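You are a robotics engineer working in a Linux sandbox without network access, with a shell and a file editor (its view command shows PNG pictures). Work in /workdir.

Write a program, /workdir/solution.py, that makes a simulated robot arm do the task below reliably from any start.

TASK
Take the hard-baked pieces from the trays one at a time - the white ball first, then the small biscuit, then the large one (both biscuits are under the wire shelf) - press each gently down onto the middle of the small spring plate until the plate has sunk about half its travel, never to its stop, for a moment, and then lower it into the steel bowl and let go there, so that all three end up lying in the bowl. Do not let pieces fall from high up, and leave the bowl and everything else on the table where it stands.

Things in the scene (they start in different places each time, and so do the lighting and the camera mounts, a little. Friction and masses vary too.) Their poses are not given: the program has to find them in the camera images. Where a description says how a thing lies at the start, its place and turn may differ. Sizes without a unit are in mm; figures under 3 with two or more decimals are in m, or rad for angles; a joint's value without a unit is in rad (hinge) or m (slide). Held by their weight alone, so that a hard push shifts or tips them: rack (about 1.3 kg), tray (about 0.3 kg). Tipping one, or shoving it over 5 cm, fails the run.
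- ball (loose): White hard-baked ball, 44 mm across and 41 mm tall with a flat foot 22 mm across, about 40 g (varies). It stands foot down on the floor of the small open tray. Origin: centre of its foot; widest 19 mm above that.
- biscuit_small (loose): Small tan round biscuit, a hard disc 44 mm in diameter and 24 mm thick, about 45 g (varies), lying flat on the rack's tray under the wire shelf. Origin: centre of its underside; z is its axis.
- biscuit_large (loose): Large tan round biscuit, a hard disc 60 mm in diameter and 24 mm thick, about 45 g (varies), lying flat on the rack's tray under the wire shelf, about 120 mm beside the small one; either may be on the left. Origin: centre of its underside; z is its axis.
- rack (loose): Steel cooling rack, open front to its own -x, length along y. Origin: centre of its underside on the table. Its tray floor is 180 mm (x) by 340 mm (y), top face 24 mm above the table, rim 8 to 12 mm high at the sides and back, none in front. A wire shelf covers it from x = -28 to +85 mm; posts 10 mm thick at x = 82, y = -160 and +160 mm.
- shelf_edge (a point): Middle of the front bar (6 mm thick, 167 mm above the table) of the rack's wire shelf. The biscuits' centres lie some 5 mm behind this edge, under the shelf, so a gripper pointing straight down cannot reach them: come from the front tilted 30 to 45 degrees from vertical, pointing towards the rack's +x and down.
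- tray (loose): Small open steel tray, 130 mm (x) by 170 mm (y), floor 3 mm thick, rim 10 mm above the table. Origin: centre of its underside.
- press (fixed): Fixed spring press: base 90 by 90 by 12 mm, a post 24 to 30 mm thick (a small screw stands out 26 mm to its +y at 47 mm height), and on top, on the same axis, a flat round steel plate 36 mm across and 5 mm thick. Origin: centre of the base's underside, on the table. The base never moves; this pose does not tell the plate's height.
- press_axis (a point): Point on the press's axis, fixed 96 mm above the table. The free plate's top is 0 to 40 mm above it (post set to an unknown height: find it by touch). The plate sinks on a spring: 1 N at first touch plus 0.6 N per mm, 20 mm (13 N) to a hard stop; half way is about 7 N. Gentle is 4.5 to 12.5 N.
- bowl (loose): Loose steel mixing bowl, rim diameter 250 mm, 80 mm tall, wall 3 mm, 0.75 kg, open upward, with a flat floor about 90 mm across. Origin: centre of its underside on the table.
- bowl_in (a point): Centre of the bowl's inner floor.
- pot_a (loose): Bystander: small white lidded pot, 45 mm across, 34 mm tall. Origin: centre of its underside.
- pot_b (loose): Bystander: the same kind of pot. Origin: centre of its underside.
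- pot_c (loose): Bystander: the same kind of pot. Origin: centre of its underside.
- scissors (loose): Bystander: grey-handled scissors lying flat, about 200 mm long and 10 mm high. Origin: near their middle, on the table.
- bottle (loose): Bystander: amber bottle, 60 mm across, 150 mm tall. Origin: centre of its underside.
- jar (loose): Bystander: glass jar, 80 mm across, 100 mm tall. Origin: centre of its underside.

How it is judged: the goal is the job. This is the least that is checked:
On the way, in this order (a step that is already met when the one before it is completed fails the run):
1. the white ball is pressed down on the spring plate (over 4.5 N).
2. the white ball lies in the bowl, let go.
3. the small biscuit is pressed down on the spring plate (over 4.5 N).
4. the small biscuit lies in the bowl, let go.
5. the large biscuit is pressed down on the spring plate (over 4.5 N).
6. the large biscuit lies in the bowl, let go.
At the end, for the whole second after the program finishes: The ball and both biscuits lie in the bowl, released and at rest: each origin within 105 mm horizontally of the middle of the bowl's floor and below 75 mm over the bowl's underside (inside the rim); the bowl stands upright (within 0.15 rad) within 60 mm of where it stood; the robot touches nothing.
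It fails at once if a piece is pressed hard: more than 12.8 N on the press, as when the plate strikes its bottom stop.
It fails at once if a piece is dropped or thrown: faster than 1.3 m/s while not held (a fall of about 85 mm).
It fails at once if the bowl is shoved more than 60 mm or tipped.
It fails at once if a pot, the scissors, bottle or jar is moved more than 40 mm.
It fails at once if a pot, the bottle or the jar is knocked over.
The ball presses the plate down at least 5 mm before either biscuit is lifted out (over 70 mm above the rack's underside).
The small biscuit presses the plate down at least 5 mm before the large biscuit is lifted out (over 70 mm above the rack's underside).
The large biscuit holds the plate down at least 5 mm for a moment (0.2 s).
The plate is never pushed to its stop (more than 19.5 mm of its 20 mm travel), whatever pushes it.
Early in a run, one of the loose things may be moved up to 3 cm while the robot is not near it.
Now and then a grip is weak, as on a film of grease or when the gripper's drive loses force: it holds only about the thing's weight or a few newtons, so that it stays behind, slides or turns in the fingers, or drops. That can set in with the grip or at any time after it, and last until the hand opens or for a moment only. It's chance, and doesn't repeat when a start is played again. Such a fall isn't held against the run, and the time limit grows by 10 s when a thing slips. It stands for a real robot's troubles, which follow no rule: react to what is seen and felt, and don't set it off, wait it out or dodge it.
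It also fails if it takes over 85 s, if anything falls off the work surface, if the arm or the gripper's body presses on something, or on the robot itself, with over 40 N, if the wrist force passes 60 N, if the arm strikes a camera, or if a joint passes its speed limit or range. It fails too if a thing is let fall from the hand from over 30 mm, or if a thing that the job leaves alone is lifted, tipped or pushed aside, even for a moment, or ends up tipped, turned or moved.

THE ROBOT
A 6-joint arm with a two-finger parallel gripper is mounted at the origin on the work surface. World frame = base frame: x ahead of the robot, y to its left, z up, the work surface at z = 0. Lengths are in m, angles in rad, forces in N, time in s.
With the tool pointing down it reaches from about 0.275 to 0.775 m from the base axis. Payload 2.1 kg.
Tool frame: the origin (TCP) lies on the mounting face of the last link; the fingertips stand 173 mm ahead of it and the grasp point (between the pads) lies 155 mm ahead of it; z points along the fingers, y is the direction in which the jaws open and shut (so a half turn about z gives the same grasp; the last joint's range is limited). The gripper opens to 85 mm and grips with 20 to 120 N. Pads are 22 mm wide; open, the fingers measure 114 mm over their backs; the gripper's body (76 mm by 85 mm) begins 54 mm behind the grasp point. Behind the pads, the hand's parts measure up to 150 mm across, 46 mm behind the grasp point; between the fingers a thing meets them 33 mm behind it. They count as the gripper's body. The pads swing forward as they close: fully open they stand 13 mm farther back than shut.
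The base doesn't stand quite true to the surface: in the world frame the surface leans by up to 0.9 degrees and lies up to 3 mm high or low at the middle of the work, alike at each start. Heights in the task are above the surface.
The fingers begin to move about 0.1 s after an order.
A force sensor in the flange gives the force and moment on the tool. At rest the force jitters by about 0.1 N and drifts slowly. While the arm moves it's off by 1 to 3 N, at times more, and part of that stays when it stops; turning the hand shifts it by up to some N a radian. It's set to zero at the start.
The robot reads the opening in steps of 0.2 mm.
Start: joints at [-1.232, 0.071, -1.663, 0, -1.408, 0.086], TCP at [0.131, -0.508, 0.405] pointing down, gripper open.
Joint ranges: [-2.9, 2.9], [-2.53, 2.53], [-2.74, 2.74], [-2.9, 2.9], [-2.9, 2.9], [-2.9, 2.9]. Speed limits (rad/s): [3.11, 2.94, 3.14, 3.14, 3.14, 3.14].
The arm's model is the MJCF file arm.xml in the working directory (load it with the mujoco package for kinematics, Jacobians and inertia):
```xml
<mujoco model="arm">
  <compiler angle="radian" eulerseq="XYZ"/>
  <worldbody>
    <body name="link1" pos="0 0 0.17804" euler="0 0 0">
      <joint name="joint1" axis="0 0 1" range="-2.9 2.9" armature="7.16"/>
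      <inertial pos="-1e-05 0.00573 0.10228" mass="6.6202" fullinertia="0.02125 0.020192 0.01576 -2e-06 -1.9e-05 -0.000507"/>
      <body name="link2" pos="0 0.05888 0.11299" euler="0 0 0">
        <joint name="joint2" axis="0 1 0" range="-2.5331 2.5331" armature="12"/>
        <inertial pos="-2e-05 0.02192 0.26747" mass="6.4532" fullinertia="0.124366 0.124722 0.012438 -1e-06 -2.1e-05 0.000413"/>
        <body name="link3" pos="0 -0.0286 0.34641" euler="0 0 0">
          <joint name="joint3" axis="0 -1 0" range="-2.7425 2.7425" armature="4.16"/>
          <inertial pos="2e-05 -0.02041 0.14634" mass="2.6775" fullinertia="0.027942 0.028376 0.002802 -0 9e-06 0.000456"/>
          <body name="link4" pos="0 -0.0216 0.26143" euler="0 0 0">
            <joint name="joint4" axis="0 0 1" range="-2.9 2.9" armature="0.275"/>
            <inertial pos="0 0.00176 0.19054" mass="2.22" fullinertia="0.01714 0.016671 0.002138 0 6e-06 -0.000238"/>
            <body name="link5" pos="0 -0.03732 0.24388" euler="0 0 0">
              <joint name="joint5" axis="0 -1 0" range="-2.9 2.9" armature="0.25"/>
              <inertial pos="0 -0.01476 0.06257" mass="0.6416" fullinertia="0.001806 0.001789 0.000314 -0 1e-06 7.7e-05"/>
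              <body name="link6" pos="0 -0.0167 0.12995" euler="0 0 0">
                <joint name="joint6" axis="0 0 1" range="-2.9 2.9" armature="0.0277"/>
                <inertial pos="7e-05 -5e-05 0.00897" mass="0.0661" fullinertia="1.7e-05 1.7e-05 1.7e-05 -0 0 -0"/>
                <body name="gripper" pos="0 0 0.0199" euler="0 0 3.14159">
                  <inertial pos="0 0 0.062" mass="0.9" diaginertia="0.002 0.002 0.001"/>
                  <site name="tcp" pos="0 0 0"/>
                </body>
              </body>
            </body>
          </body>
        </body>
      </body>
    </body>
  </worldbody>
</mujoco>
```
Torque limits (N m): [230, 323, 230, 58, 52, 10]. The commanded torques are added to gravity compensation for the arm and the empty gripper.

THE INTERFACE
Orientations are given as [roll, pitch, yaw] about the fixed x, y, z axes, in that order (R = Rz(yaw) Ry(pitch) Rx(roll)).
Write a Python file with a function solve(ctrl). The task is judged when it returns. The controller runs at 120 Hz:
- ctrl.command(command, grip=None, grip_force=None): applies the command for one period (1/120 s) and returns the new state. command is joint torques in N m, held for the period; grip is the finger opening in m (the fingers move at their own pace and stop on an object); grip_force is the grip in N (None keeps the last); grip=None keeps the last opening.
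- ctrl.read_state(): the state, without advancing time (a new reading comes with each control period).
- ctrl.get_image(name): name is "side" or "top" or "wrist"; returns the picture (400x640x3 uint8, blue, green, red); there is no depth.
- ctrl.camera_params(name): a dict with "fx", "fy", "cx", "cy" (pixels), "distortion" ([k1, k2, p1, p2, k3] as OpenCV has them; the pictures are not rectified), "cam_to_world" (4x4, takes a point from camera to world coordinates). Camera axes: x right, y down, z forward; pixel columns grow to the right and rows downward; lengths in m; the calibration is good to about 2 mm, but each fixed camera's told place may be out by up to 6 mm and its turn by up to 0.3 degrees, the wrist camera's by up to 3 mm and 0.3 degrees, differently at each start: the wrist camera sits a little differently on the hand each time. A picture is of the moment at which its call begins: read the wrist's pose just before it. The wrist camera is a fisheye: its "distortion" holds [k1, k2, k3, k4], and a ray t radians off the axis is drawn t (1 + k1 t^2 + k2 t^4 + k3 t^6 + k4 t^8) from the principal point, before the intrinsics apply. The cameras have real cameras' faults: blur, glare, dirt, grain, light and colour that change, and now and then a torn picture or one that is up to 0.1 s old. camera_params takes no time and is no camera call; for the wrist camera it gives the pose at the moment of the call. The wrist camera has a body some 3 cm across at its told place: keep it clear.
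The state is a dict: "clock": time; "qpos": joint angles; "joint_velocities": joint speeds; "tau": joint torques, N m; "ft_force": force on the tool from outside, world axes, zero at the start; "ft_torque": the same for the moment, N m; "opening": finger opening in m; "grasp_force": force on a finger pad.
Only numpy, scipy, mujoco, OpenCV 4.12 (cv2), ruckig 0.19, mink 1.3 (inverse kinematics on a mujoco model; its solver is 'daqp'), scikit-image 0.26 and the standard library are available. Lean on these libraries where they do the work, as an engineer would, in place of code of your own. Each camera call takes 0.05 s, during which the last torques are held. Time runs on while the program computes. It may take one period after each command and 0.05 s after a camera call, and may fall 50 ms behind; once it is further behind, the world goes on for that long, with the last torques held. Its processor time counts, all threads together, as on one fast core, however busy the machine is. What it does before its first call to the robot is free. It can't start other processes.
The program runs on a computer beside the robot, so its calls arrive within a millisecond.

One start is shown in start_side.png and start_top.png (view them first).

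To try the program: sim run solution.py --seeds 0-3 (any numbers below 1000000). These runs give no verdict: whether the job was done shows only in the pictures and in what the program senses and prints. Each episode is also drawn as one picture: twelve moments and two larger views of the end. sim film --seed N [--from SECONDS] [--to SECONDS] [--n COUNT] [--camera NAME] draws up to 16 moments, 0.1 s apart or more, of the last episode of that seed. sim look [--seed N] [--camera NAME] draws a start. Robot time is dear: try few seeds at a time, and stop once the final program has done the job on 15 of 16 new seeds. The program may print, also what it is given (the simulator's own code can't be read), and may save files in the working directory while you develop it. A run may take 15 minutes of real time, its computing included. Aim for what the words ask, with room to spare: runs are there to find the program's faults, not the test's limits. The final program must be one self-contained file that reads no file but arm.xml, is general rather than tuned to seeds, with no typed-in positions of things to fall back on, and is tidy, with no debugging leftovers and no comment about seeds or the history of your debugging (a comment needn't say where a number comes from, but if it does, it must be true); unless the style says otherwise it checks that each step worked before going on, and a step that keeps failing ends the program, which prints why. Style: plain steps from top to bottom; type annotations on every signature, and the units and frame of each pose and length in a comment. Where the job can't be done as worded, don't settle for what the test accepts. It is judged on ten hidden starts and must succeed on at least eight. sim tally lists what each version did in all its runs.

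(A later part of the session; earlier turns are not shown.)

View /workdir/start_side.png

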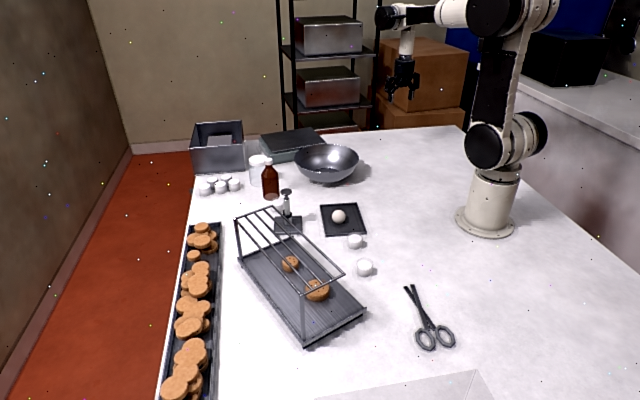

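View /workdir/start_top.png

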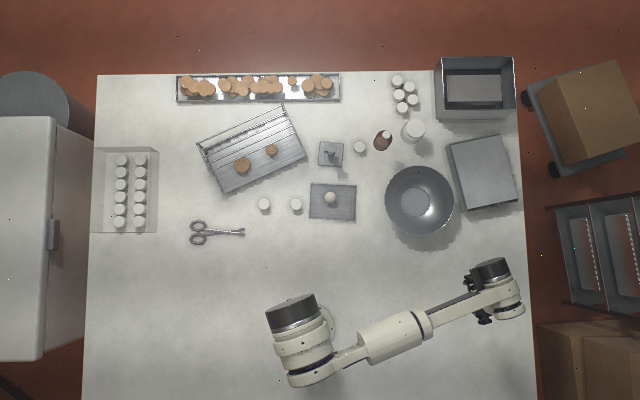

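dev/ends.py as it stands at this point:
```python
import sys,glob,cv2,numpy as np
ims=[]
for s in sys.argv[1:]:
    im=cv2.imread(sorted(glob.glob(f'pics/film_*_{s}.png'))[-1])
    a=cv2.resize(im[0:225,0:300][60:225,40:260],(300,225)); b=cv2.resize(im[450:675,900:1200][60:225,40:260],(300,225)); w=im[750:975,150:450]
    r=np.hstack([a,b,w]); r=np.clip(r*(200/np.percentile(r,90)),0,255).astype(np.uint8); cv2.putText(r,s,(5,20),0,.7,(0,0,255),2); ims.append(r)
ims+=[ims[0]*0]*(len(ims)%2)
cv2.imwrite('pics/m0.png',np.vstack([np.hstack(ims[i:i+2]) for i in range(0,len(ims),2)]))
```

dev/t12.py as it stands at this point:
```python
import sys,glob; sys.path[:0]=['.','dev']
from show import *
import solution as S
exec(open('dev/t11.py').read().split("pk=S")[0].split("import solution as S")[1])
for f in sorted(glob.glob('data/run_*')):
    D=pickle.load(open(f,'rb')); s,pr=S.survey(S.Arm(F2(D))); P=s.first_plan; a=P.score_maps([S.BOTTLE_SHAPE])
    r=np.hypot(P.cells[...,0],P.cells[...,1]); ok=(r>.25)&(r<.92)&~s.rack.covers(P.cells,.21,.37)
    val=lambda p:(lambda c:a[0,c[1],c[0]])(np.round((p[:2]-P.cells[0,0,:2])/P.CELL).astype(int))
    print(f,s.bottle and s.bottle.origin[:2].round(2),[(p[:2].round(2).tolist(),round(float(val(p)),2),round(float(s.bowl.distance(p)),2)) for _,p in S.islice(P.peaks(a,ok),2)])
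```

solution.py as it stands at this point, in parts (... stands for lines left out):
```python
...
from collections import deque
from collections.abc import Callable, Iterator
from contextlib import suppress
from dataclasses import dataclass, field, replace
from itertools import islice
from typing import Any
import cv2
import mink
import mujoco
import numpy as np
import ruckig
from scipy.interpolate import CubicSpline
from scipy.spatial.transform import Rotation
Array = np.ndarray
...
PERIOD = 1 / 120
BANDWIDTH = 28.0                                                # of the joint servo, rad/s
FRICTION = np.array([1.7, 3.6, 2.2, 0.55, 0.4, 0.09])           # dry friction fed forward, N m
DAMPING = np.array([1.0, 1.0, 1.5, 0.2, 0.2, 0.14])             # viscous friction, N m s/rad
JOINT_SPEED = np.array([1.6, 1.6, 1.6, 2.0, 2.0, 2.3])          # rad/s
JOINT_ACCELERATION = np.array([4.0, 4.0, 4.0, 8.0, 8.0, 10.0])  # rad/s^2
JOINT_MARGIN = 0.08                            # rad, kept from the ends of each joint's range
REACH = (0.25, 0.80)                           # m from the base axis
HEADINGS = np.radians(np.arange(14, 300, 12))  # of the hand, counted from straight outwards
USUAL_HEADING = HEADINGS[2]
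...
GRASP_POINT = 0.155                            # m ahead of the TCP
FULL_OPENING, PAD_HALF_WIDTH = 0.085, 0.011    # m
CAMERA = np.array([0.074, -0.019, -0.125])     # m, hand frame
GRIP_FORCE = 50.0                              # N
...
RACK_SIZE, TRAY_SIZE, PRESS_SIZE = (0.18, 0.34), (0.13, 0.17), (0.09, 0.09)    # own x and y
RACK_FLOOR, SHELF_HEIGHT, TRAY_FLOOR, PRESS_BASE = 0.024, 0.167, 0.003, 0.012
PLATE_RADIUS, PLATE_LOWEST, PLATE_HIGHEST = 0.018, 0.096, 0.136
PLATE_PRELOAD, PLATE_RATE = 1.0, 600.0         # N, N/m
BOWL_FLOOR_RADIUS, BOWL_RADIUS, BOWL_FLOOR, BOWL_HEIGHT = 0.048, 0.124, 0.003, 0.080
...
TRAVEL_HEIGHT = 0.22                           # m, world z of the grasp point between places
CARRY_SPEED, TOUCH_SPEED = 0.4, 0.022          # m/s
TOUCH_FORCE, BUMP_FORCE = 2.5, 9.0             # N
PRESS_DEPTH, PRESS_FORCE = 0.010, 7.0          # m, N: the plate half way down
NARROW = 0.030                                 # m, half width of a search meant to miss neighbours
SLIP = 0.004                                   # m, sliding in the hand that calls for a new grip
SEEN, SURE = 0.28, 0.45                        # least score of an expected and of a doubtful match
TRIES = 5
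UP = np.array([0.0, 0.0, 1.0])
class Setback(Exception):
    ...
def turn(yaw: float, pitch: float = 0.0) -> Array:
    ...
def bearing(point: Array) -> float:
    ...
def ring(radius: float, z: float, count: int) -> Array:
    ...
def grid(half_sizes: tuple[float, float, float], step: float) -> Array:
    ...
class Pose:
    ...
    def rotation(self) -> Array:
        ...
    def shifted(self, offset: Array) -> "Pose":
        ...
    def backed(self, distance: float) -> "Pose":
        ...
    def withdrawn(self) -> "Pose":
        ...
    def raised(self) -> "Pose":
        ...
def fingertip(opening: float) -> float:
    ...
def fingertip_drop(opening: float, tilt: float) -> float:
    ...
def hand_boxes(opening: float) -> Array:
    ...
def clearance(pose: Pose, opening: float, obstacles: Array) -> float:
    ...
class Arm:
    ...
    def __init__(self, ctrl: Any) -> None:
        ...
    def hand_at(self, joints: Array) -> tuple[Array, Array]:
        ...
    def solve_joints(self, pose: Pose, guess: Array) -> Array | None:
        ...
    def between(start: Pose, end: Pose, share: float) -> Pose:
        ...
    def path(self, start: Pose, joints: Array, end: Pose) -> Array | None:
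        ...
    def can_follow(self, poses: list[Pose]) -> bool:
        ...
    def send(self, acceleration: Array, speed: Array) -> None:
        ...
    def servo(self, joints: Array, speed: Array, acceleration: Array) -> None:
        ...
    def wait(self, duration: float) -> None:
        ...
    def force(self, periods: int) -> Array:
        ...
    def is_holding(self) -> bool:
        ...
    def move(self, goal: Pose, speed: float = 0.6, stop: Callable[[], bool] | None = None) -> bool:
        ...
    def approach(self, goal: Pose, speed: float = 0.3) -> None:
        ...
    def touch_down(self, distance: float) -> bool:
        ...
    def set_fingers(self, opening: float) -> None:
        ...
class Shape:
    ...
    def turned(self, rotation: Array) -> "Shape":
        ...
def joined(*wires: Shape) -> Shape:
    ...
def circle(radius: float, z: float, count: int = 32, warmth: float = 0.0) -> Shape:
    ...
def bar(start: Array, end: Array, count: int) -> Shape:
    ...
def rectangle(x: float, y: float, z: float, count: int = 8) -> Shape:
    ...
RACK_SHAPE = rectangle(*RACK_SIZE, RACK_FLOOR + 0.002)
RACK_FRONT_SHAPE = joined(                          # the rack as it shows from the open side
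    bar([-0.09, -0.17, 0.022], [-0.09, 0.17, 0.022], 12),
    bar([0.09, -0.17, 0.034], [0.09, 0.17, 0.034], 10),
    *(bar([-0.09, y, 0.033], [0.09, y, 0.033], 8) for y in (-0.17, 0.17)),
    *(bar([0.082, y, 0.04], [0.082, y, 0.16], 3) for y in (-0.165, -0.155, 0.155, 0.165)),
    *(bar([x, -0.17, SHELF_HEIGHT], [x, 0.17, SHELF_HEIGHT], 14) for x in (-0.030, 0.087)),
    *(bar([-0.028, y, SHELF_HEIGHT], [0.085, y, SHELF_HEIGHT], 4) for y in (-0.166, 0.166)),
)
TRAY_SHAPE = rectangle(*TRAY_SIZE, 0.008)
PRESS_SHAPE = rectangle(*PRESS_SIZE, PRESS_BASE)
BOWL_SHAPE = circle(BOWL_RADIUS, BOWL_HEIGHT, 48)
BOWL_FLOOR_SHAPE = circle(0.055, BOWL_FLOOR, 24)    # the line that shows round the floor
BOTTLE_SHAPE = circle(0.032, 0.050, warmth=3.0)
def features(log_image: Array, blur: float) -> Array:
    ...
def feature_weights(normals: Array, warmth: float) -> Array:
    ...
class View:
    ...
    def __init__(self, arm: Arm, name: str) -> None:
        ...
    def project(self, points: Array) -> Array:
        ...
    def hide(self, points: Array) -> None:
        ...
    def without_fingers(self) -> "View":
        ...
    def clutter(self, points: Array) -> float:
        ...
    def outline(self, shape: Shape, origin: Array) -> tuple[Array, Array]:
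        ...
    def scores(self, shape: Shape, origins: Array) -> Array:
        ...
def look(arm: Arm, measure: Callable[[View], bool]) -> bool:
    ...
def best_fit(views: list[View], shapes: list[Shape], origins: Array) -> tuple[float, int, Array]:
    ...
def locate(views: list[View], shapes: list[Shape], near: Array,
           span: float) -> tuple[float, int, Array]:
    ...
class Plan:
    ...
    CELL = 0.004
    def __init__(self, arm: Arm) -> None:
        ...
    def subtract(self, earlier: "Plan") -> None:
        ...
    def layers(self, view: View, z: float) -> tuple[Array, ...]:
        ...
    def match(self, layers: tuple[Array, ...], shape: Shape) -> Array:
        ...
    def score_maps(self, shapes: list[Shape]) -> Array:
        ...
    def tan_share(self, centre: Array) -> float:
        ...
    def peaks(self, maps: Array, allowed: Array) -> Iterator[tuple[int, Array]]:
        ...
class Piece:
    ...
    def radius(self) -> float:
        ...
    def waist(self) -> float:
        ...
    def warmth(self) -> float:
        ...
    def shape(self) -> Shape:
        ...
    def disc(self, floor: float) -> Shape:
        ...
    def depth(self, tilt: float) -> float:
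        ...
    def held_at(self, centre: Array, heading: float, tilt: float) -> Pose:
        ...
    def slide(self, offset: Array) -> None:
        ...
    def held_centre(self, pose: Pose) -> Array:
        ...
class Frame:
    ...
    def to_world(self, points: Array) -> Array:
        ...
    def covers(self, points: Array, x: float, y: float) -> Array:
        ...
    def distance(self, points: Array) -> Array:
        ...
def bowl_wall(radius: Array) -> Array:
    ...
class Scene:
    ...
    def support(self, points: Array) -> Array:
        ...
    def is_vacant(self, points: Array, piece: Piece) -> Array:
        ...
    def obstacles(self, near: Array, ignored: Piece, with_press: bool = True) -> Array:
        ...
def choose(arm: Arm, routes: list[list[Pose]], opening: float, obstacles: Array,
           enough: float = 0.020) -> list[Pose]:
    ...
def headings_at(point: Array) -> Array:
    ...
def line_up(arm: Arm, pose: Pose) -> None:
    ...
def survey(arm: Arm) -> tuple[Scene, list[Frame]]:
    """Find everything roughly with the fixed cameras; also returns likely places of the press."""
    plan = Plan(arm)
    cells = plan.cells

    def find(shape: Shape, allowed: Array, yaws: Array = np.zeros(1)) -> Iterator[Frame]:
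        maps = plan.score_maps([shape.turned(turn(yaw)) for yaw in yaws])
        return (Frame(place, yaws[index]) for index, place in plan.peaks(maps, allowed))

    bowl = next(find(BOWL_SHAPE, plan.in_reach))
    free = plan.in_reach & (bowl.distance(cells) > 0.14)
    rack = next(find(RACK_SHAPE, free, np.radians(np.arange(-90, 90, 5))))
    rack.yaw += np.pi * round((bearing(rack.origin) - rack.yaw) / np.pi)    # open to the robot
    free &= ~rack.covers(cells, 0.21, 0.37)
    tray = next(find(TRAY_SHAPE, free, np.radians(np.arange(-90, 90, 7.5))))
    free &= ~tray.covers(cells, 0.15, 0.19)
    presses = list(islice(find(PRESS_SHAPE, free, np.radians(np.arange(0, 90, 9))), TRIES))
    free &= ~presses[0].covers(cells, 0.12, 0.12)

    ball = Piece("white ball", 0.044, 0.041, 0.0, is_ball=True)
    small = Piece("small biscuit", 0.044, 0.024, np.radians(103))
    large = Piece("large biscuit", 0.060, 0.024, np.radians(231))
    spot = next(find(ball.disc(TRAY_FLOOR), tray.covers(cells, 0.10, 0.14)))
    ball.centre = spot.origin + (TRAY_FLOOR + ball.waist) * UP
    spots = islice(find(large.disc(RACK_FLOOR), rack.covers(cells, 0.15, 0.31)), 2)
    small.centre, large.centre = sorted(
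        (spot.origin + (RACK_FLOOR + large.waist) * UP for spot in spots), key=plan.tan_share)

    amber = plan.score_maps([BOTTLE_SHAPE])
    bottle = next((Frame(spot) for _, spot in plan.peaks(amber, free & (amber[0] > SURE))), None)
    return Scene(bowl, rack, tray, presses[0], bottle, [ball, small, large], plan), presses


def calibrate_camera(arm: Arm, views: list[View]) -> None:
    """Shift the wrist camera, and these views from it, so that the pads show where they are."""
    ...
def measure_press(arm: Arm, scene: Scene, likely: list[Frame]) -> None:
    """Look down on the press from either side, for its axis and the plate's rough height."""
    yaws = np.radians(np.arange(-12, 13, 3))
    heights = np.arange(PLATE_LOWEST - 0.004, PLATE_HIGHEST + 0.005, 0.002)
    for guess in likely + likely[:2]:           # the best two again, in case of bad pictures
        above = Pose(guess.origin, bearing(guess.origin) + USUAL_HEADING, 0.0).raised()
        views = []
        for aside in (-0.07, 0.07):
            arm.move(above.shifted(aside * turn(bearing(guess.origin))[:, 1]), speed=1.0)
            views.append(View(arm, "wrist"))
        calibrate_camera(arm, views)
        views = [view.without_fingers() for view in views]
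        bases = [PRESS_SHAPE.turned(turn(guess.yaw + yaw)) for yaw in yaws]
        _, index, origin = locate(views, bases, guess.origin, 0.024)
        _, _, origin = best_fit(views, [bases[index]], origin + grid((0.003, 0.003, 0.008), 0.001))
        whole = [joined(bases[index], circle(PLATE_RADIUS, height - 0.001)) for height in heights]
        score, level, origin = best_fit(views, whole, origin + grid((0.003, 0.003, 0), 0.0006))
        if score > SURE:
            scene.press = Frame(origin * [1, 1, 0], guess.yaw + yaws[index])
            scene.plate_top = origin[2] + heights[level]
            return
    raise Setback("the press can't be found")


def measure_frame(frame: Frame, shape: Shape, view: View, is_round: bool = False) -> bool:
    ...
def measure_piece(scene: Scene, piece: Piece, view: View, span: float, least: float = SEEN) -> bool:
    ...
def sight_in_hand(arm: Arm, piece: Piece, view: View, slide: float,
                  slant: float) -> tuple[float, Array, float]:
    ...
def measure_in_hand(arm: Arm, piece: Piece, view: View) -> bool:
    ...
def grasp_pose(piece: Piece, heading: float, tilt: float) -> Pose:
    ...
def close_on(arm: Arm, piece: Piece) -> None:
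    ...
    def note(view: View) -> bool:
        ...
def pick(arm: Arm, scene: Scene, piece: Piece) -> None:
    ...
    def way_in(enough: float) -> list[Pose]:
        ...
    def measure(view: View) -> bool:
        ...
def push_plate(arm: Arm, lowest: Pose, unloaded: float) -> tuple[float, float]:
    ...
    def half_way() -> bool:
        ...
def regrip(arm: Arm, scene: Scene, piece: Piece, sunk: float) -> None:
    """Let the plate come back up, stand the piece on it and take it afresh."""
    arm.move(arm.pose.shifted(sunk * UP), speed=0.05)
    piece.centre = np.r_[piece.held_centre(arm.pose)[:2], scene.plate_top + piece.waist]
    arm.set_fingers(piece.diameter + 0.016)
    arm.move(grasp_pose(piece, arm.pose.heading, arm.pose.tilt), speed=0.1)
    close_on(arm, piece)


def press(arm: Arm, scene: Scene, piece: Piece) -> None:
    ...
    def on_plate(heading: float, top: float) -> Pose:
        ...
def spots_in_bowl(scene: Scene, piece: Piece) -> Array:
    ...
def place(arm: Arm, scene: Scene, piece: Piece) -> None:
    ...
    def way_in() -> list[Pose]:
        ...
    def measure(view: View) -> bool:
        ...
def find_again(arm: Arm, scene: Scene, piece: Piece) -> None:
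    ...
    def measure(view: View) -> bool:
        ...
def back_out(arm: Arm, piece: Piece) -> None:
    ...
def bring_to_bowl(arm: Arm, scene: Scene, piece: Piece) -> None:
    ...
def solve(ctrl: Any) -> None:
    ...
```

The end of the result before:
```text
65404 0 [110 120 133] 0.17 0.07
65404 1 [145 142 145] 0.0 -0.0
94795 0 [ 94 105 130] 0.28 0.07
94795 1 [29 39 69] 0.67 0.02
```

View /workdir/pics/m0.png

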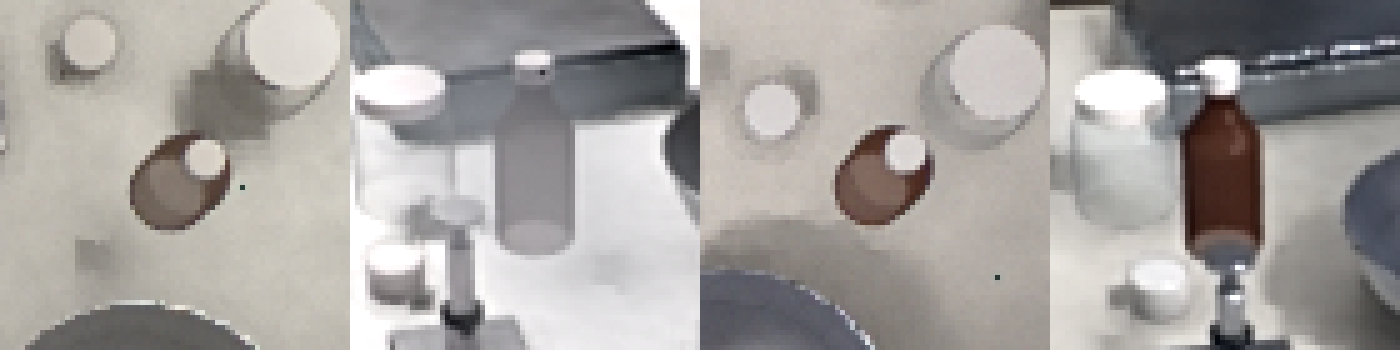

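```bash
cd /workdir; python - <<'E'
s=open('solution.py').read()
def rep(a,b,n=1):
    global s
    assert s.count(a)>=1,a
    s=s.replace(a,b)
rep("    amber = plan.score_maps([BOTTLE_SHAPE])\n","    # The bottle is sought from the top only: from the side, glare can take its colour away.\n    amber = plan.match(plan.layers(plan.views[0], BOTTLE_SHAPE.points[0, 2]), BOTTLE_SHAPE)[None]\n")
rep('''        views = []
        for aside in (-0.07, 0.07):
            arm.move(above.shifted(aside * turn(bearing(guess.origin))[:, 1]), speed=1.0)
''','''        poses = [above.shifted(side * turn(bearing(guess.origin))[:, 1]) for side in (-0.07, 0.07)]
        if not arm.can_follow(poses):
            continue
        views = []
        for pose in poses:
            arm.move(pose, speed=1.0)
''')
rep('''    """Let the plate come back up, stand the piece on it and take it afresh."""
''','''    """Let the plate come back up, stand the piece on it and take it afresh."""
    print(f"The {piece.name} has shifted in the fingers: taking it afresh on the plate.")
''')
open('solution.py','w').write(s)
E
sed -i 's/a=P.score_maps(\[S.BOTTLE_SHAPE\])/a=P.match(P.layers(P.views[0],.05),S.BOTTLE_SHAPE)[None]/; s/(r<.92)/(r<.8)/' dev/t12.py; python dev/t12.py
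```

```text
data/run_54768.pkl [ 0.72 -0.29] [([0.72, -0.29], 0.66, 0.37), ([0.45, -0.05], 0.35, 0.34)]
data/run_57982.pkl [ 0.67 -0.25] [([0.67, -0.25], 0.69, 0.32), ([0.17, -0.56], 0.53, 0.33)]
data/run_59040.pkl [ 0.16 -0.58] [([0.16, -0.58], 0.67, 0.4), ([0.22, -0.66], 0.65, 0.44)]
data/run_64950.pkl [ 0.68 -0.26] [([0.68, -0.26], 0.63, 0.27), ([0.5, -0.06], 0.25, 0.28)]
data/run_65404.pkl [ 0.56 -0.35] [([0.56, -0.35], 0.51, 0.22), ([0.22, -0.62], 0.5, 0.33)]
data/run_67929.pkl [ 0.7  -0.25] [([0.7, -0.25], 0.61, 0.2), ([0.55, -0.41], 0.35, 0.08)]
data/run_68351.pkl None [([0.16, -0.53], 0.3, 0.51), ([0.53, -0.37], 0.3, 0.16)]
data/run_68893.pkl [ 0.7  -0.26] [([0.7, -0.26], 0.61, 0.2), ([0.21, -0.62], 0.53, 0.41)]
data/run_69415.pkl [ 0.7  -0.24] [([0.7, -0.24], 0.67, 0.34), ([0.51, -0.05], 0.37, 0.34)]
data/run_75474.pkl None [([0.66, -0.35], 0.26, 0.08), ([0.06, -0.59], 0.24, 0.64)]
data/run_77565.pkl [ 0.68 -0.28] [([0.68, -0.28], 0.64, 0.22), ([0.21, -0.62], 0.63, 0.37)]
data/run_78639.pkl [ 0.71 -0.26] [([0.71, -0.26], 0.64, 0.27), ([0.46, -0.01], 0.35, 0.33)]
data/run_82445.pkl [ 0.75 -0.27] [([0.75, -0.27], 0.67, 0.4), ([0.47, 0.01], 0.38, 0.29)]
data/run_89135.pkl [ 0.68 -0.28] [([0.68, -0.28], 0.54, 0.35), ([0.45, 0.01], 0.37, 0.39)]
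data/run_89932.pkl [ 0.2  -0.63] [([0.2, -0.63], 0.67, 0.4), ([0.69, -0.28], 0.61, 0.21)]
data/run_91554.pkl [ 0.21 -0.61] [([0.21, -0.61], 0.68, 0.39), ([0.72, -0.32], 0.63, 0.37)]
data/run_92273.pkl [ 0.69 -0.3 ] [([0.69, -0.3], 0.6, 0.35), ([0.11, -0.62], 0.29, 0.36)]
data/run_94795.pkl [ 0.62 -0.34] [([0.62, -0.34], 0.6, 0.23), ([0.48, 0.03], 0.35, 0.26)]
data/run_95097.pkl [ 0.72 -0.28] [([0.72, -0.28], 0.62, 0.21), ([0.22, -0.66], 0.4, 0.5)]
data/run_95988.pkl [ 0.7  -0.26] [([0.7, -0.26], 0.61, 0.28), ([0.48, 0.01], 0.39, 0.32)]
```

```bash
cd /workdir; python - <<'E'
s=open('solution.py').read()
a="    bottle = next((Frame(spot)"
s=s.replace(a,"    free &= Frame(arm.pose.point).distance(cells) > 0.22        # the wrist is of a like colour\n"+a)
s=s.replace("# The bottle is sought from the top only","# The bottle is sought from the top only")
open('solution.py','w').write(s)
E
python dev/t12.py | cut -c1-34 | paste - - - -; awk 'length>102' solution.py; sim run solution.py --seeds 200-207 | grep -v drawn; python dev/ends.py 200 201 202 203 204 205 206 207
```

View /workdir/pics/m0.png

```text
data/run_54768.pkl [ 0.72 -0.29] [	data/run_57982.pkl [ 0.67 -0.25] [	data/run_59040.pkl [ 0.65 -0.28] [	data/run_64950.pkl [ 0.68 -0.26] [
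data/run_65404.pkl [ 0.56 -0.35] [	data/run_67929.pkl [ 0.7  -0.25] [	data/run_68351.pkl None [([0.16, -	data/run_68893.pkl [ 0.7  -0.26] [
data/run_69415.pkl [ 0.7  -0.24] [	data/run_75474.pkl None [([0.66, -	data/run_77565.pkl [ 0.68 -0.28] [	data/run_78639.pkl [ 0.71 -0.26] [
data/run_82445.pkl [ 0.75 -0.27] [	data/run_89135.pkl [ 0.68 -0.28] [	data/run_89932.pkl [ 0.69 -0.28] [	data/run_91554.pkl [ 0.72 -0.32] [
data/run_92273.pkl [ 0.69 -0.3 ] [	data/run_94795.pkl [ 0.62 -0.34] [	data/run_95097.pkl [ 0.72 -0.28] [	data/run_95988.pkl [ 0.7  -0.26] [
seed 200: ran (55.63 s, 0.33 s of it while the program computed)
  peaks (forces smoothed over 0.04 s; joint_speed as a share of its limit): {'wrist_N': 11.41, 'joint_speed': 0.71}
  printed:
    All three pieces are pressed and lie in the bowl.
seed 201: ran (52.91 s, 0.31 s of it while the program computed)
  peaks (forces smoothed over 0.04 s; joint_speed as a share of its limit): {'wrist_N': 11.75, 'joint_speed': 0.71}
  printed:
    All three pieces are pressed and lie in the bowl.
seed 202: ran (62.14 s, 0.67 s of it while the program computed)
  peaks (forces smoothed over 0.04 s; joint_speed as a share of its limit): {'wrist_N': 9.33, 'joint_speed': 0.71}
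  printed:
    The large biscuit has shifted in the fingers: taking it afresh on the plate.
    The large biscuit has shifted in the fingers: taking it afresh on the plate.
    All three pieces are pressed and lie in the bowl.
seed 203: ran (59.19 s, 0.54 s of it while the program computed)
  peaks (forces smoothed over 0.04 s; joint_speed as a share of its limit): {'wrist_N': 10.1, 'joint_speed': 0.71}
  printed:
    The white ball has shifted in the fingers: taking it afresh on the plate.
    All three pieces are pressed and lie in the bowl.
seed 204: ran (55.01 s, 0.59 s of it while the program computed)
  peaks (forces smoothed over 0.04 s; joint_speed as a share of its limit): {'wrist_N': 10.85, 'joint_speed': 0.71}
  printed:
    All three pieces are pressed and lie in the bowl.
seed 205: ran (62.04 s, 0.45 s of it while the program computed)
  peaks (forces smoothed over 0.04 s; joint_speed as a share of its limit): {'wrist_N': 9.96, 'joint_speed': 0.71}
  printed:
    Setback: the grip on the large biscuit does not hold
    All three pieces are pressed and lie in the bowl.
seed 206: ran (57.96 s, 0.78 s of it while the program computed)
  peaks (forces smoothed over 0.04 s; joint_speed as a share of its limit): {'wrist_N': 12.25, 'joint_speed': 0.71}
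  printed:
    The small biscuit has shifted in the fingers: taking it afresh on the plate.
    All three pieces are pressed and lie in the bowl.
seed 207: ran (57.41 s, 0.43 s of it while the program computed)
  peaks (forces smoothed over 0.04 s; joint_speed as a share of its limit): {'wrist_N': 14.29, 'joint_speed': 0.71}
  printed:
    The small biscuit has shifted in the fingers: taking it afresh on the plate.
    All three pieces are pressed and lie in the bowl.
8 run
```

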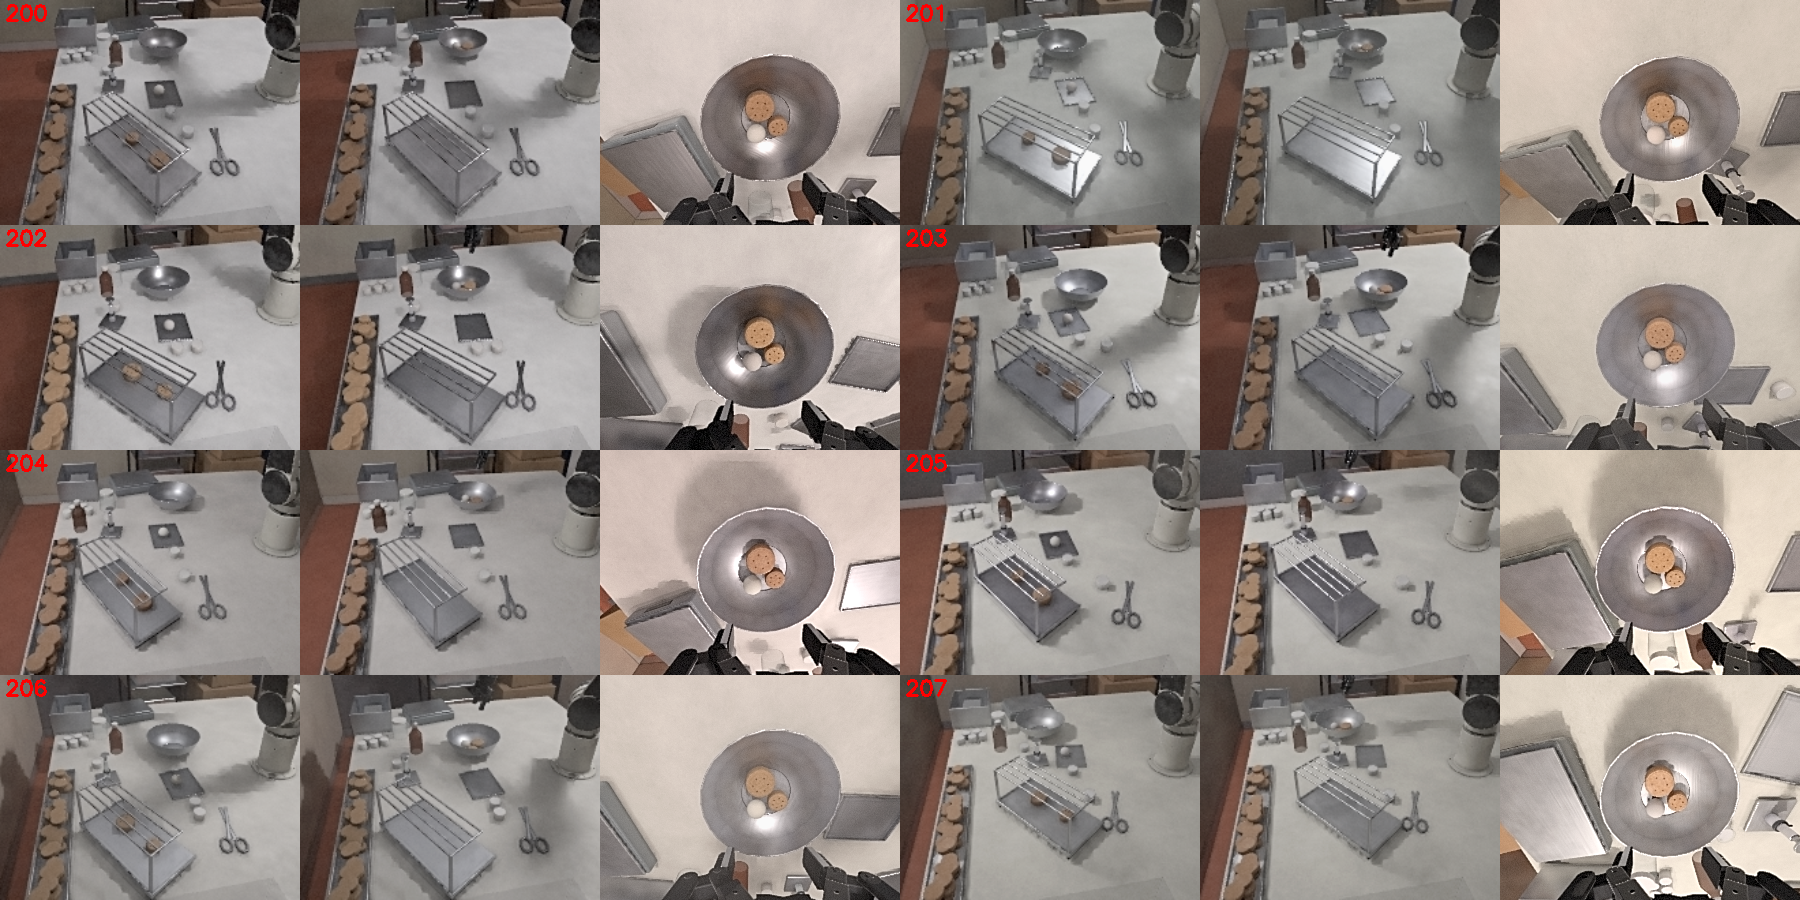

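```bash
cd /workdir; sim run dev/rec.py --seeds 202-203 | grep -v drawn;  sim run dev/rec.py --seeds 206-207 | grep -v drawn; for k in $(ls -t data | head -4 | tr -dc '0-9\n'); do echo == $k; python dev/show.py $k | grep -E "push|touch|regrip|SETB|True open|press s" | cut -c7- | paste - - -; done
```

```text
seed 202: ran (57.53 s, 0.44 s of it while the program computed)
  peaks (forces smoothed over 0.04 s; joint_speed as a share of its limit): {'wrist_N': 10.18, 'joint_speed': 0.71}
  printed:
    The small biscuit has shifted in the fingers: taking it afresh on the plate.
    All three pieces are pressed and lie in the bowl.
    key 77139 end 56.075 | 
seed 203: ran (54.03 s, 0.39 s of it while the program computed)
  peaks (forces smoothed over 0.04 s; joint_speed as a share of its limit): {'wrist_N': 10.37, 'joint_speed': 0.71}
  printed:
    All three pieces are pressed and lie in the bowl.
    key 97160 end 52.5833 | 
2 run
seed 206: ran (53.94 s, 0.47 s of it while the program computed)
  peaks (forces smoothed over 0.04 s; joint_speed as a share of its limit): {'wrist_N': 12.18, 'joint_speed': 0.71}
  printed:
    All three pieces are pressed and lie in the bowl.
    key 72115 end 52.4917 | 
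seed 207: ran (55.53 s, 0.4 s of it while the program computed)
  peaks (forces smoothed over 0.04 s; joint_speed as a share of its limit): {'wrist_N': 12.94, 'joint_speed': 0.71}
  printed:
    All three pieces are pressed and lie in the bowl.
    key 90501 end 54.075 | 
2 run
== 72115
  3.6 measure_press s=0.56 [708.4 -49.2   0. ] top 127.0 z 3.0	  8.6 touch True after 8.4	 15.0 push_plate F=6.85 excess=0.5 z=138.9
 18.9 touch True after 10.6	 24.9 touch True after 9.3	 31.1 push_plate F=7.09 excess=0.5 z=137.4
 35.2 touch True after 16.1	 41.4 touch True after 9.9	 47.1 push_plate F=7.27 excess=0.7 z=135.2
 51.3 touch True after 14.3		
== 90501
  3.4 measure_press s=0.61 [ 561.8 -127.2    0. ] top 118.0 z 0.0	  9.0 touch True after 9.5	 16.0 push_plate F=6.99 excess=-0.1 z=128.4
 20.1 touch True after 11.7	 26.4 touch True after 9.6	 32.6 push_plate F=7.25 excess=0.9 z=126.3
 36.9 touch True after 15.4	 42.9 touch True after 10.4	 48.5 push_plate F=6.59 excess=0.7 z=124.9
 52.9 touch True after 15.6		
== 77139
  3.6 measure_press s=0.65 [704.  -66.8  -0. ] top 115.0 z -1.0	  8.5 touch True after 8.6	 15.1 push_plate F=7.17 excess=0.9 z=131.0
 18.9 touch True after 11.2	 25.2 touch True after 9.2	 31.0 push_plate F=7.04 excess=0.5 z=139.2
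 31.1 measure_in_hand s=0.51 [16.   0.  20.5] tilt 38 shifted True open 37.8 51N	 32.7 regrip 	 34.5 push_plate F=6.66 excess=0.5 z=133.7
 38.4 touch True after 14.3	 44.8 touch True after 9.9	 50.7 push_plate F=7.22 excess=0.2 z=128.5
 54.9 touch True after 15.6		
== 97160
  3.5 measure_press s=0.64 [632.8 -65.8  -0. ] top 111.0 z -1.0	  7.7 touch True after 8.8	 14.3 push_plate F=7.24 excess=0.4 z=125.5
 18.1 touch True after 10.8	 24.4 touch True after 9.7	 30.4 push_plate F=7.26 excess=0.0 z=121.2
 34.5 touch True after 17.8	 41.3 touch True after 9.5	 47.2 push_plate F=6.92 excess=-0.2 z=122.7
 51.4 touch True after 15.7
```

```bash
cd /workdir; python dev/show.py 77139 25 36
```

View /workdir/pics/m0.png

View /workdir/pics/m1.png

```text
 25.2- 25.2 touch True after 9.2
 26.1- 26.1 sight_in_hand 0.46 [6.8 2.  8.7] 0
 25.5- 26.1 close_on 40.7 49N centre [574.  349.1  36.8] exp [ 8.   0.  10.2]
 26.7- 26.7 sight_in_hand 0.53 [ 8.   2.  10.2] -8
 26.7- 26.7 sight_in_hand 0.53 [ 8.   2.  10.2] -8
 26.7- 26.7 measure_in_hand s=0.53 [ 8.   0.  10.2] tilt 38 shifted False open 40.7 50N
 20.2- 27.7 pick 
 27.7- 27.7 choose head 33 rel 38 tilt 38 gap 100.8
 29.2- 29.2 sight_in_hand 0.24 [6.1 2.  7.9] 8
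 29.2- 29.2 sight_in_hand 0.29 [14.8  1.  18.9] -16
 29.2- 29.2 measure_in_hand s=0.29 [ 8.   0.  10.2] tilt 38 shifted False open 42.6 5N
 29.9- 31.0 push_plate F=7.04 excess=0.5 z=139.2
 31.1- 31.1 sight_in_hand 0.12 [ 8.6  4.  11. ] 8
 31.1- 31.1 sight_in_hand 0.51 [14.8 -0.  18.9] 0
 31.1- 31.1 measure_in_hand s=0.51 [16.   0.  20.5] tilt 38 shifted True open 37.8 51N
 32.7- 32.7 sight_in_hand 0.48 [10.5 -0.  13.4] 0
 32.2- 32.7 close_on 40.3 50N centre [704.  -66.8 129.8] exp [ 8.   0.  10.2]
 31.1- 32.7 regrip 
 33.1- 34.5 push_plate F=6.66 excess=0.5 z=133.7
 34.6- 34.6 sight_in_hand 0.50 [10.5 -0.  13.4] 0
 34.6- 34.6 sight_in_hand 0.50 [10.5 -0.  13.4] 0
 34.6- 34.6 measure_in_hand s=0.50 [ 8.   0.  10.2] tilt 38 shifted False open 40.3 51N
 27.7- 35.4 press 
 35.4- 35.4 choose head 79 rel 106 tilt 18 gap 14.7
```

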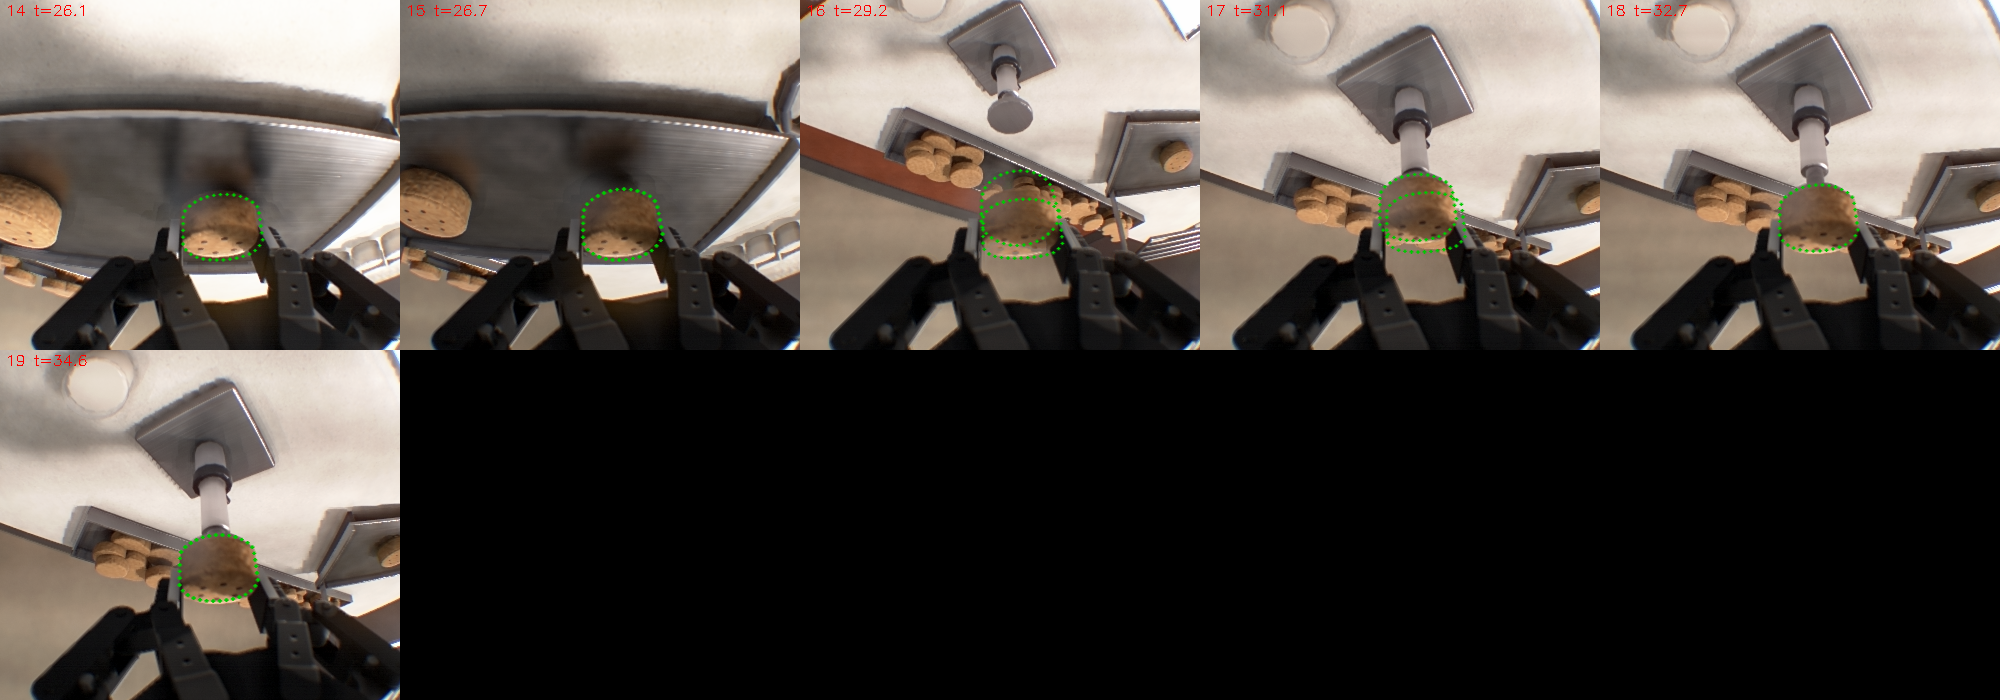

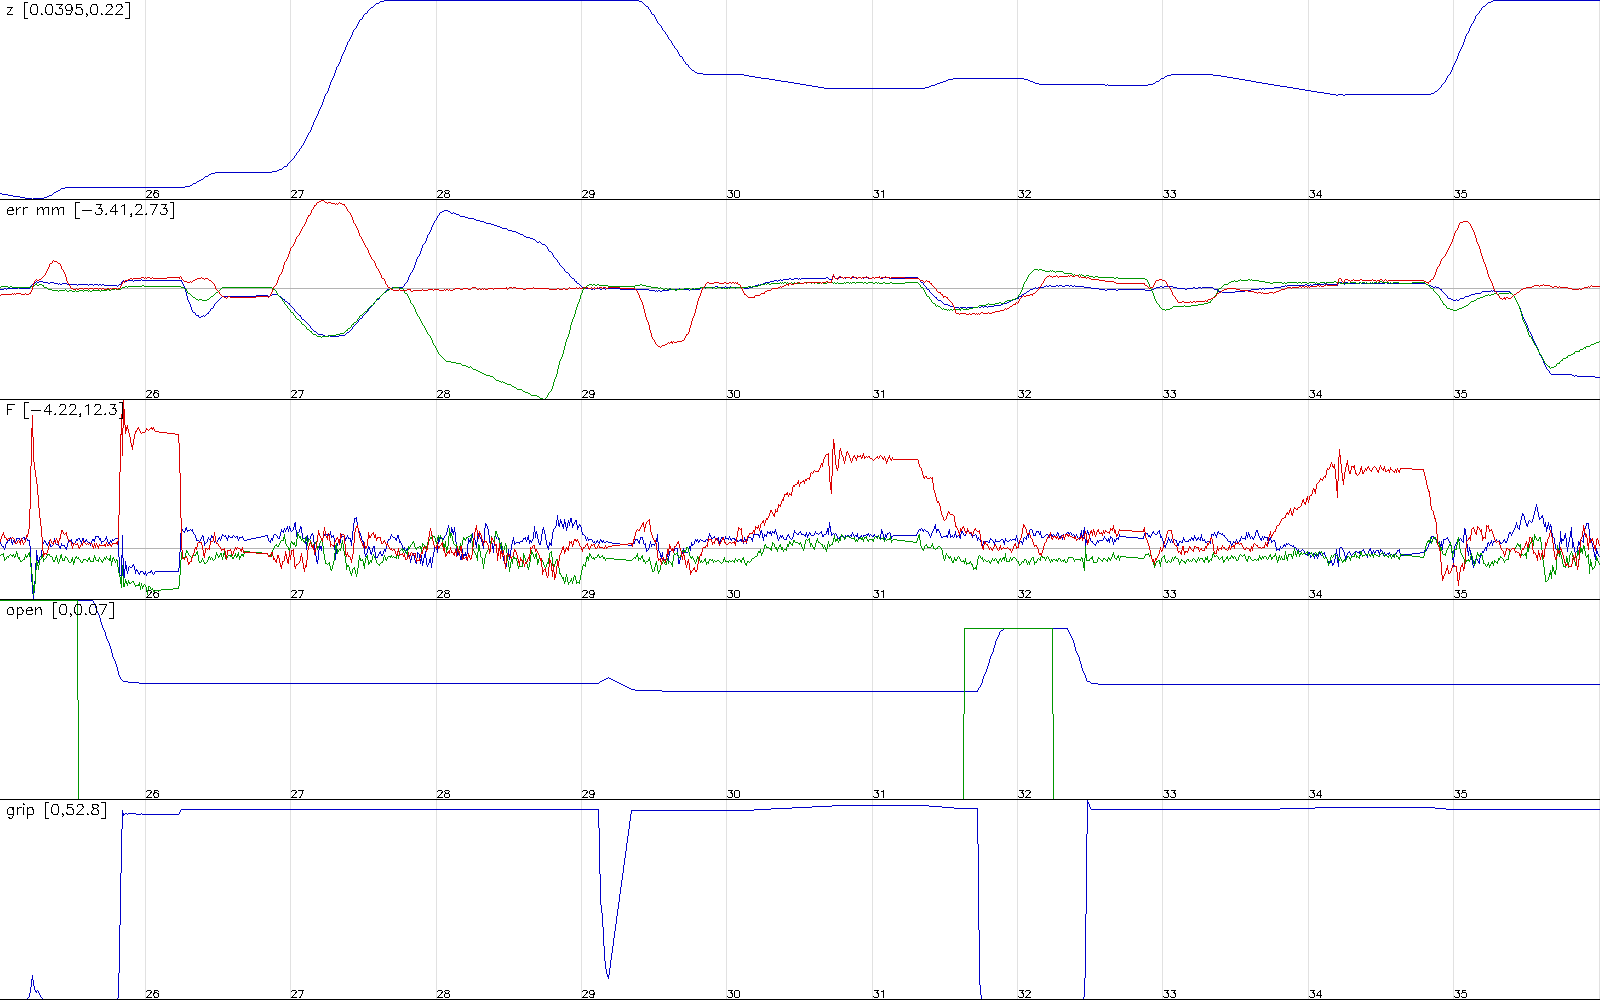

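```bash
cd /workdir && sim run solution.py --seeds 208-215 | grep -v drawn; python dev/ends.py 208 209 210 211 212 213 214 215
```

```text
seed 208: ran (50.66 s, 0.45 s of it while the program computed)
  peaks (forces smoothed over 0.04 s; joint_speed as a share of its limit): {'wrist_N': 11.93, 'joint_speed': 0.71}
  printed:
    All three pieces are pressed and lie in the bowl.
seed 209: ran (55.37 s, 0.35 s of it while the program computed)
  peaks (forces smoothed over 0.04 s; joint_speed as a share of its limit): {'wrist_N': 12.68, 'joint_speed': 0.71}
  printed:
    Setback: the piece slipped in the fingers on the way
    The large biscuit has shifted in the fingers: taking it afresh on the plate.
    All three pieces are pressed and lie in the bowl.
seed 210: ran (52.7 s, 0.56 s of it while the program computed)
  peaks (forces smoothed over 0.04 s; joint_speed as a share of its limit): {'wrist_N': 10.58, 'joint_speed': 0.71}
  printed:
    All three pieces are pressed and lie in the bowl.
seed 211: ran (54.71 s, 0.59 s of it while the program computed)
  peaks (forces smoothed over 0.04 s; joint_speed as a share of its limit): {'wrist_N': 11.81, 'joint_speed': 0.71}
  printed:
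    All three pieces are pressed and lie in the bowl.
seed 212: ran (55.69 s, 0.43 s of it while the program computed)
  peaks (forces smoothed over 0.04 s; joint_speed as a share of its limit): {'wrist_N': 13.41, 'joint_speed': 0.72}
  printed:
    All three pieces are pressed and lie in the bowl.
seed 213: ran (63.59 s, 0.7 s of it while the program computed)
  peaks (forces smoothed over 0.04 s; joint_speed as a share of its limit): {'wrist_N': 11.75, 'joint_speed': 0.71}
  printed:
    Setback: the grip on the white ball does not hold
    All three pieces are pressed and lie in the bowl.
seed 214: ran (59.05 s, 0.46 s of it while the program computed)
  peaks (forces smoothed over 0.04 s; joint_speed as a share of its limit): {'wrist_N': 13.75, 'joint_speed': 0.72}
  printed:
    All three pieces are pressed and lie in the bowl.
seed 215: ran (54.82 s, 0.49 s of it while the program computed)
  peaks (forces smoothed over 0.04 s; joint_speed as a share of its limit): {'wrist_N': 15.17, 'joint_speed': 0.71}
  printed:
    All three pieces are pressed and lie in the bowl.
8 run
```

View /workdir/pics/m0.png

```bash
cd /workdir && sim tally | tail -40; cat dev/ends.py; ls; wc -l solution.py; grep -n -i -E "seed|debug|open\(|imwrite|TODO" solution.py
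```

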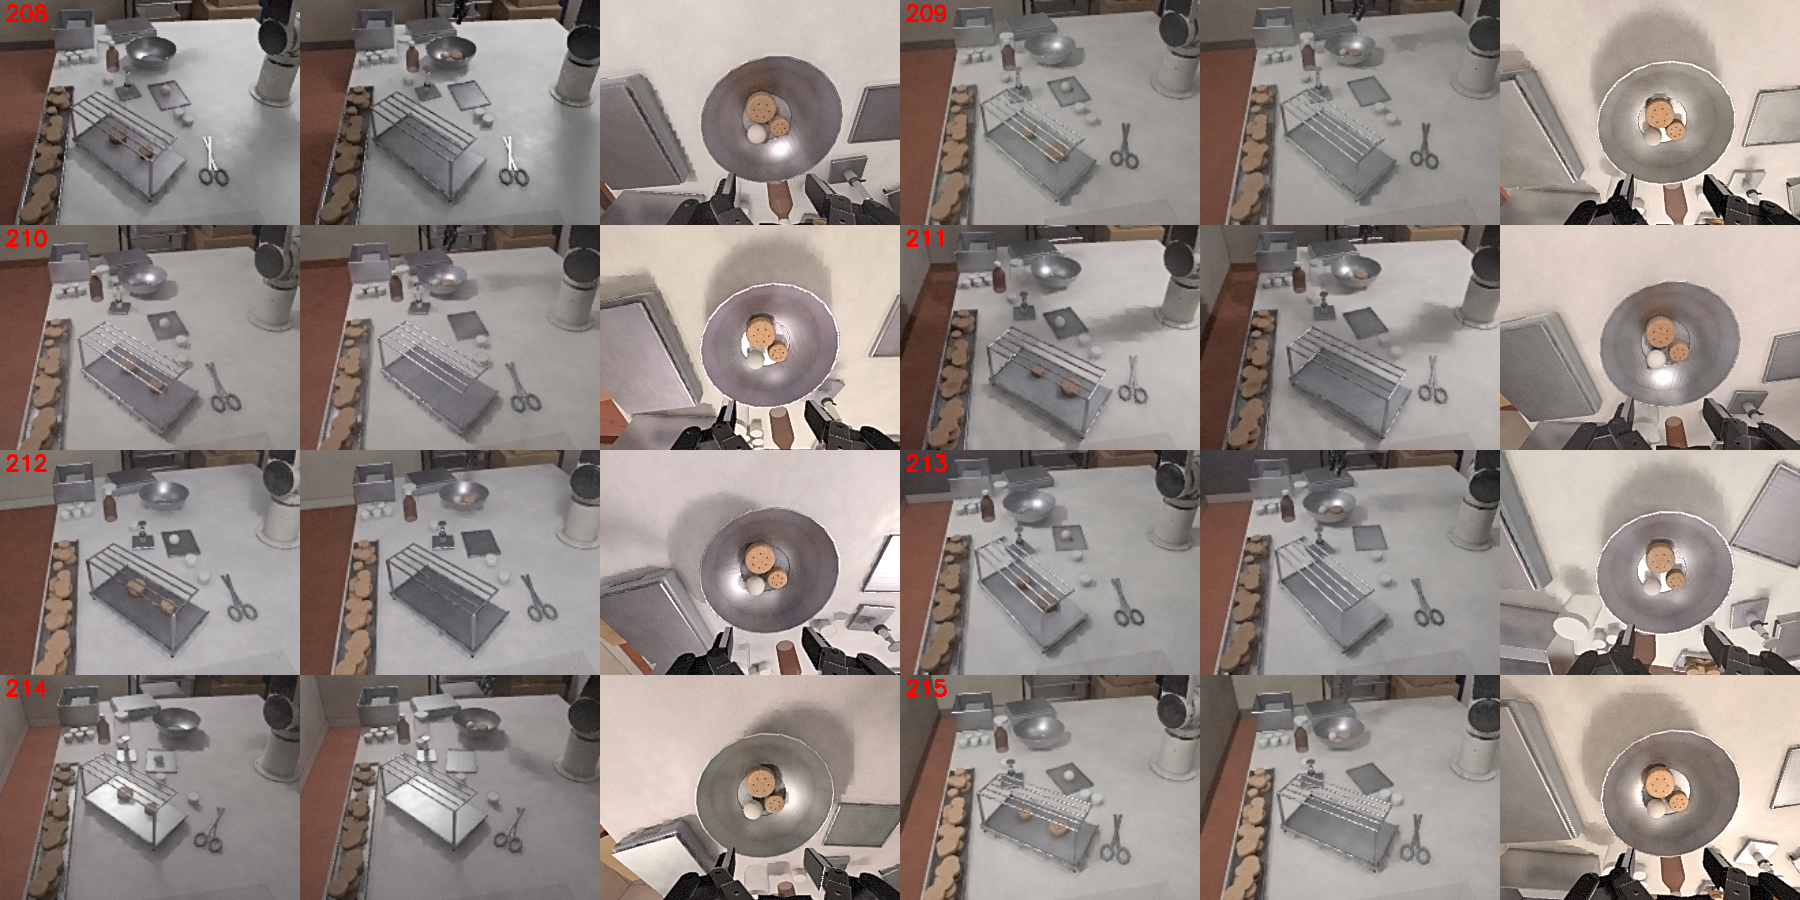

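```text
versions 1-3: 17 runs
version 4, dev/rec.py: 1 runs, on seeds 0; peak wrist force 9 N, highest fall 0 mm, largest shift of a thing to be left alone 0 mm
version 5, dev/rec.py: 2 runs, on seeds 0-1; peak wrist force 15 N, highest fall 7 mm, largest shift of a thing to be left alone 0 mm
version 6, dev/rec.py: 4 runs, on seeds 2-5; peak wrist force 14 N, highest fall 3 mm, largest shift of a thing to be left alone 2 mm
version 7, dev/ia.py: 1 runs, on seeds 6; peak wrist force 14 N, highest fall 7 mm, largest shift of a thing to be left alone 0 mm
version 8, dev/ib.py: 1 runs, on seeds 7; peak wrist force 11 N, highest fall 55 mm, largest shift of a thing to be left alone 0 mm
version 9, dev/ia.py: 3 runs, on seeds 8-9; peak wrist force 62 N, highest fall 137 mm, largest shift of a thing to be left alone 0 mm
version 10, dev/ib.py: 1 runs, on seeds 10; peak wrist force 10 N, highest fall 145 mm, largest shift of a thing to be left alone 3 mm
version 11, dev/ib.py: 1 runs, on seeds 11; peak wrist force 11 N, highest fall 117 mm, largest shift of a thing to be left alone 0 mm
version 12, dev/ic.py: 1 runs, on seeds 12; peak wrist force 10 N, highest fall 108 mm, largest shift of a thing to be left alone 7 mm
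version 13, dev/rec.py: 11 runs, on seeds 13-19,202-203,206-207; peak wrist force 13 N, highest fall 7 mm, largest shift of a thing to be left alone 2 mm
version 14, solution.py: 8 runs, on seeds 100-107; peak wrist force 13 N, highest fall 2 mm, largest shift of a thing to be left alone 0 mm
version 15, solution.py as it stands: 16 runs, on seeds 200-215; peak wrist force 15 N, highest fall 3 mm, largest shift of a thing to be left alone 0 mm
import sys,glob,cv2,numpy as np
ims=[]
for s in sys.argv[1:]:
    im=cv2.imread(sorted(glob.glob(f'pics/film_*_{s}.png'))[-1])
    a=cv2.resize(im[0:225,0:300][60:225,40:260],(300,225)); b=cv2.resize(im[450:675,900:1200][60:225,40:260],(300,225)); w=im[750:975,150:450]
    r=np.hstack([a,b,w]); r=np.clip(r*(200/np.percentile(r,90)),0,255).astype(np.uint8); cv2.putText(r,s,(5,20),0,.7,(0,0,255),2); ims.append(r)
ims+=[ims[0]*0]*(len(ims)%2)
cv2.imwrite('pics/m0.png',np.vstack([np.hstack(ims[i:i+2]) for i in range(0,len(ims),2)]))
arm.xml
data
dev
pics
solution.py
start_side.png
start_top.png
1127 solution.py
```

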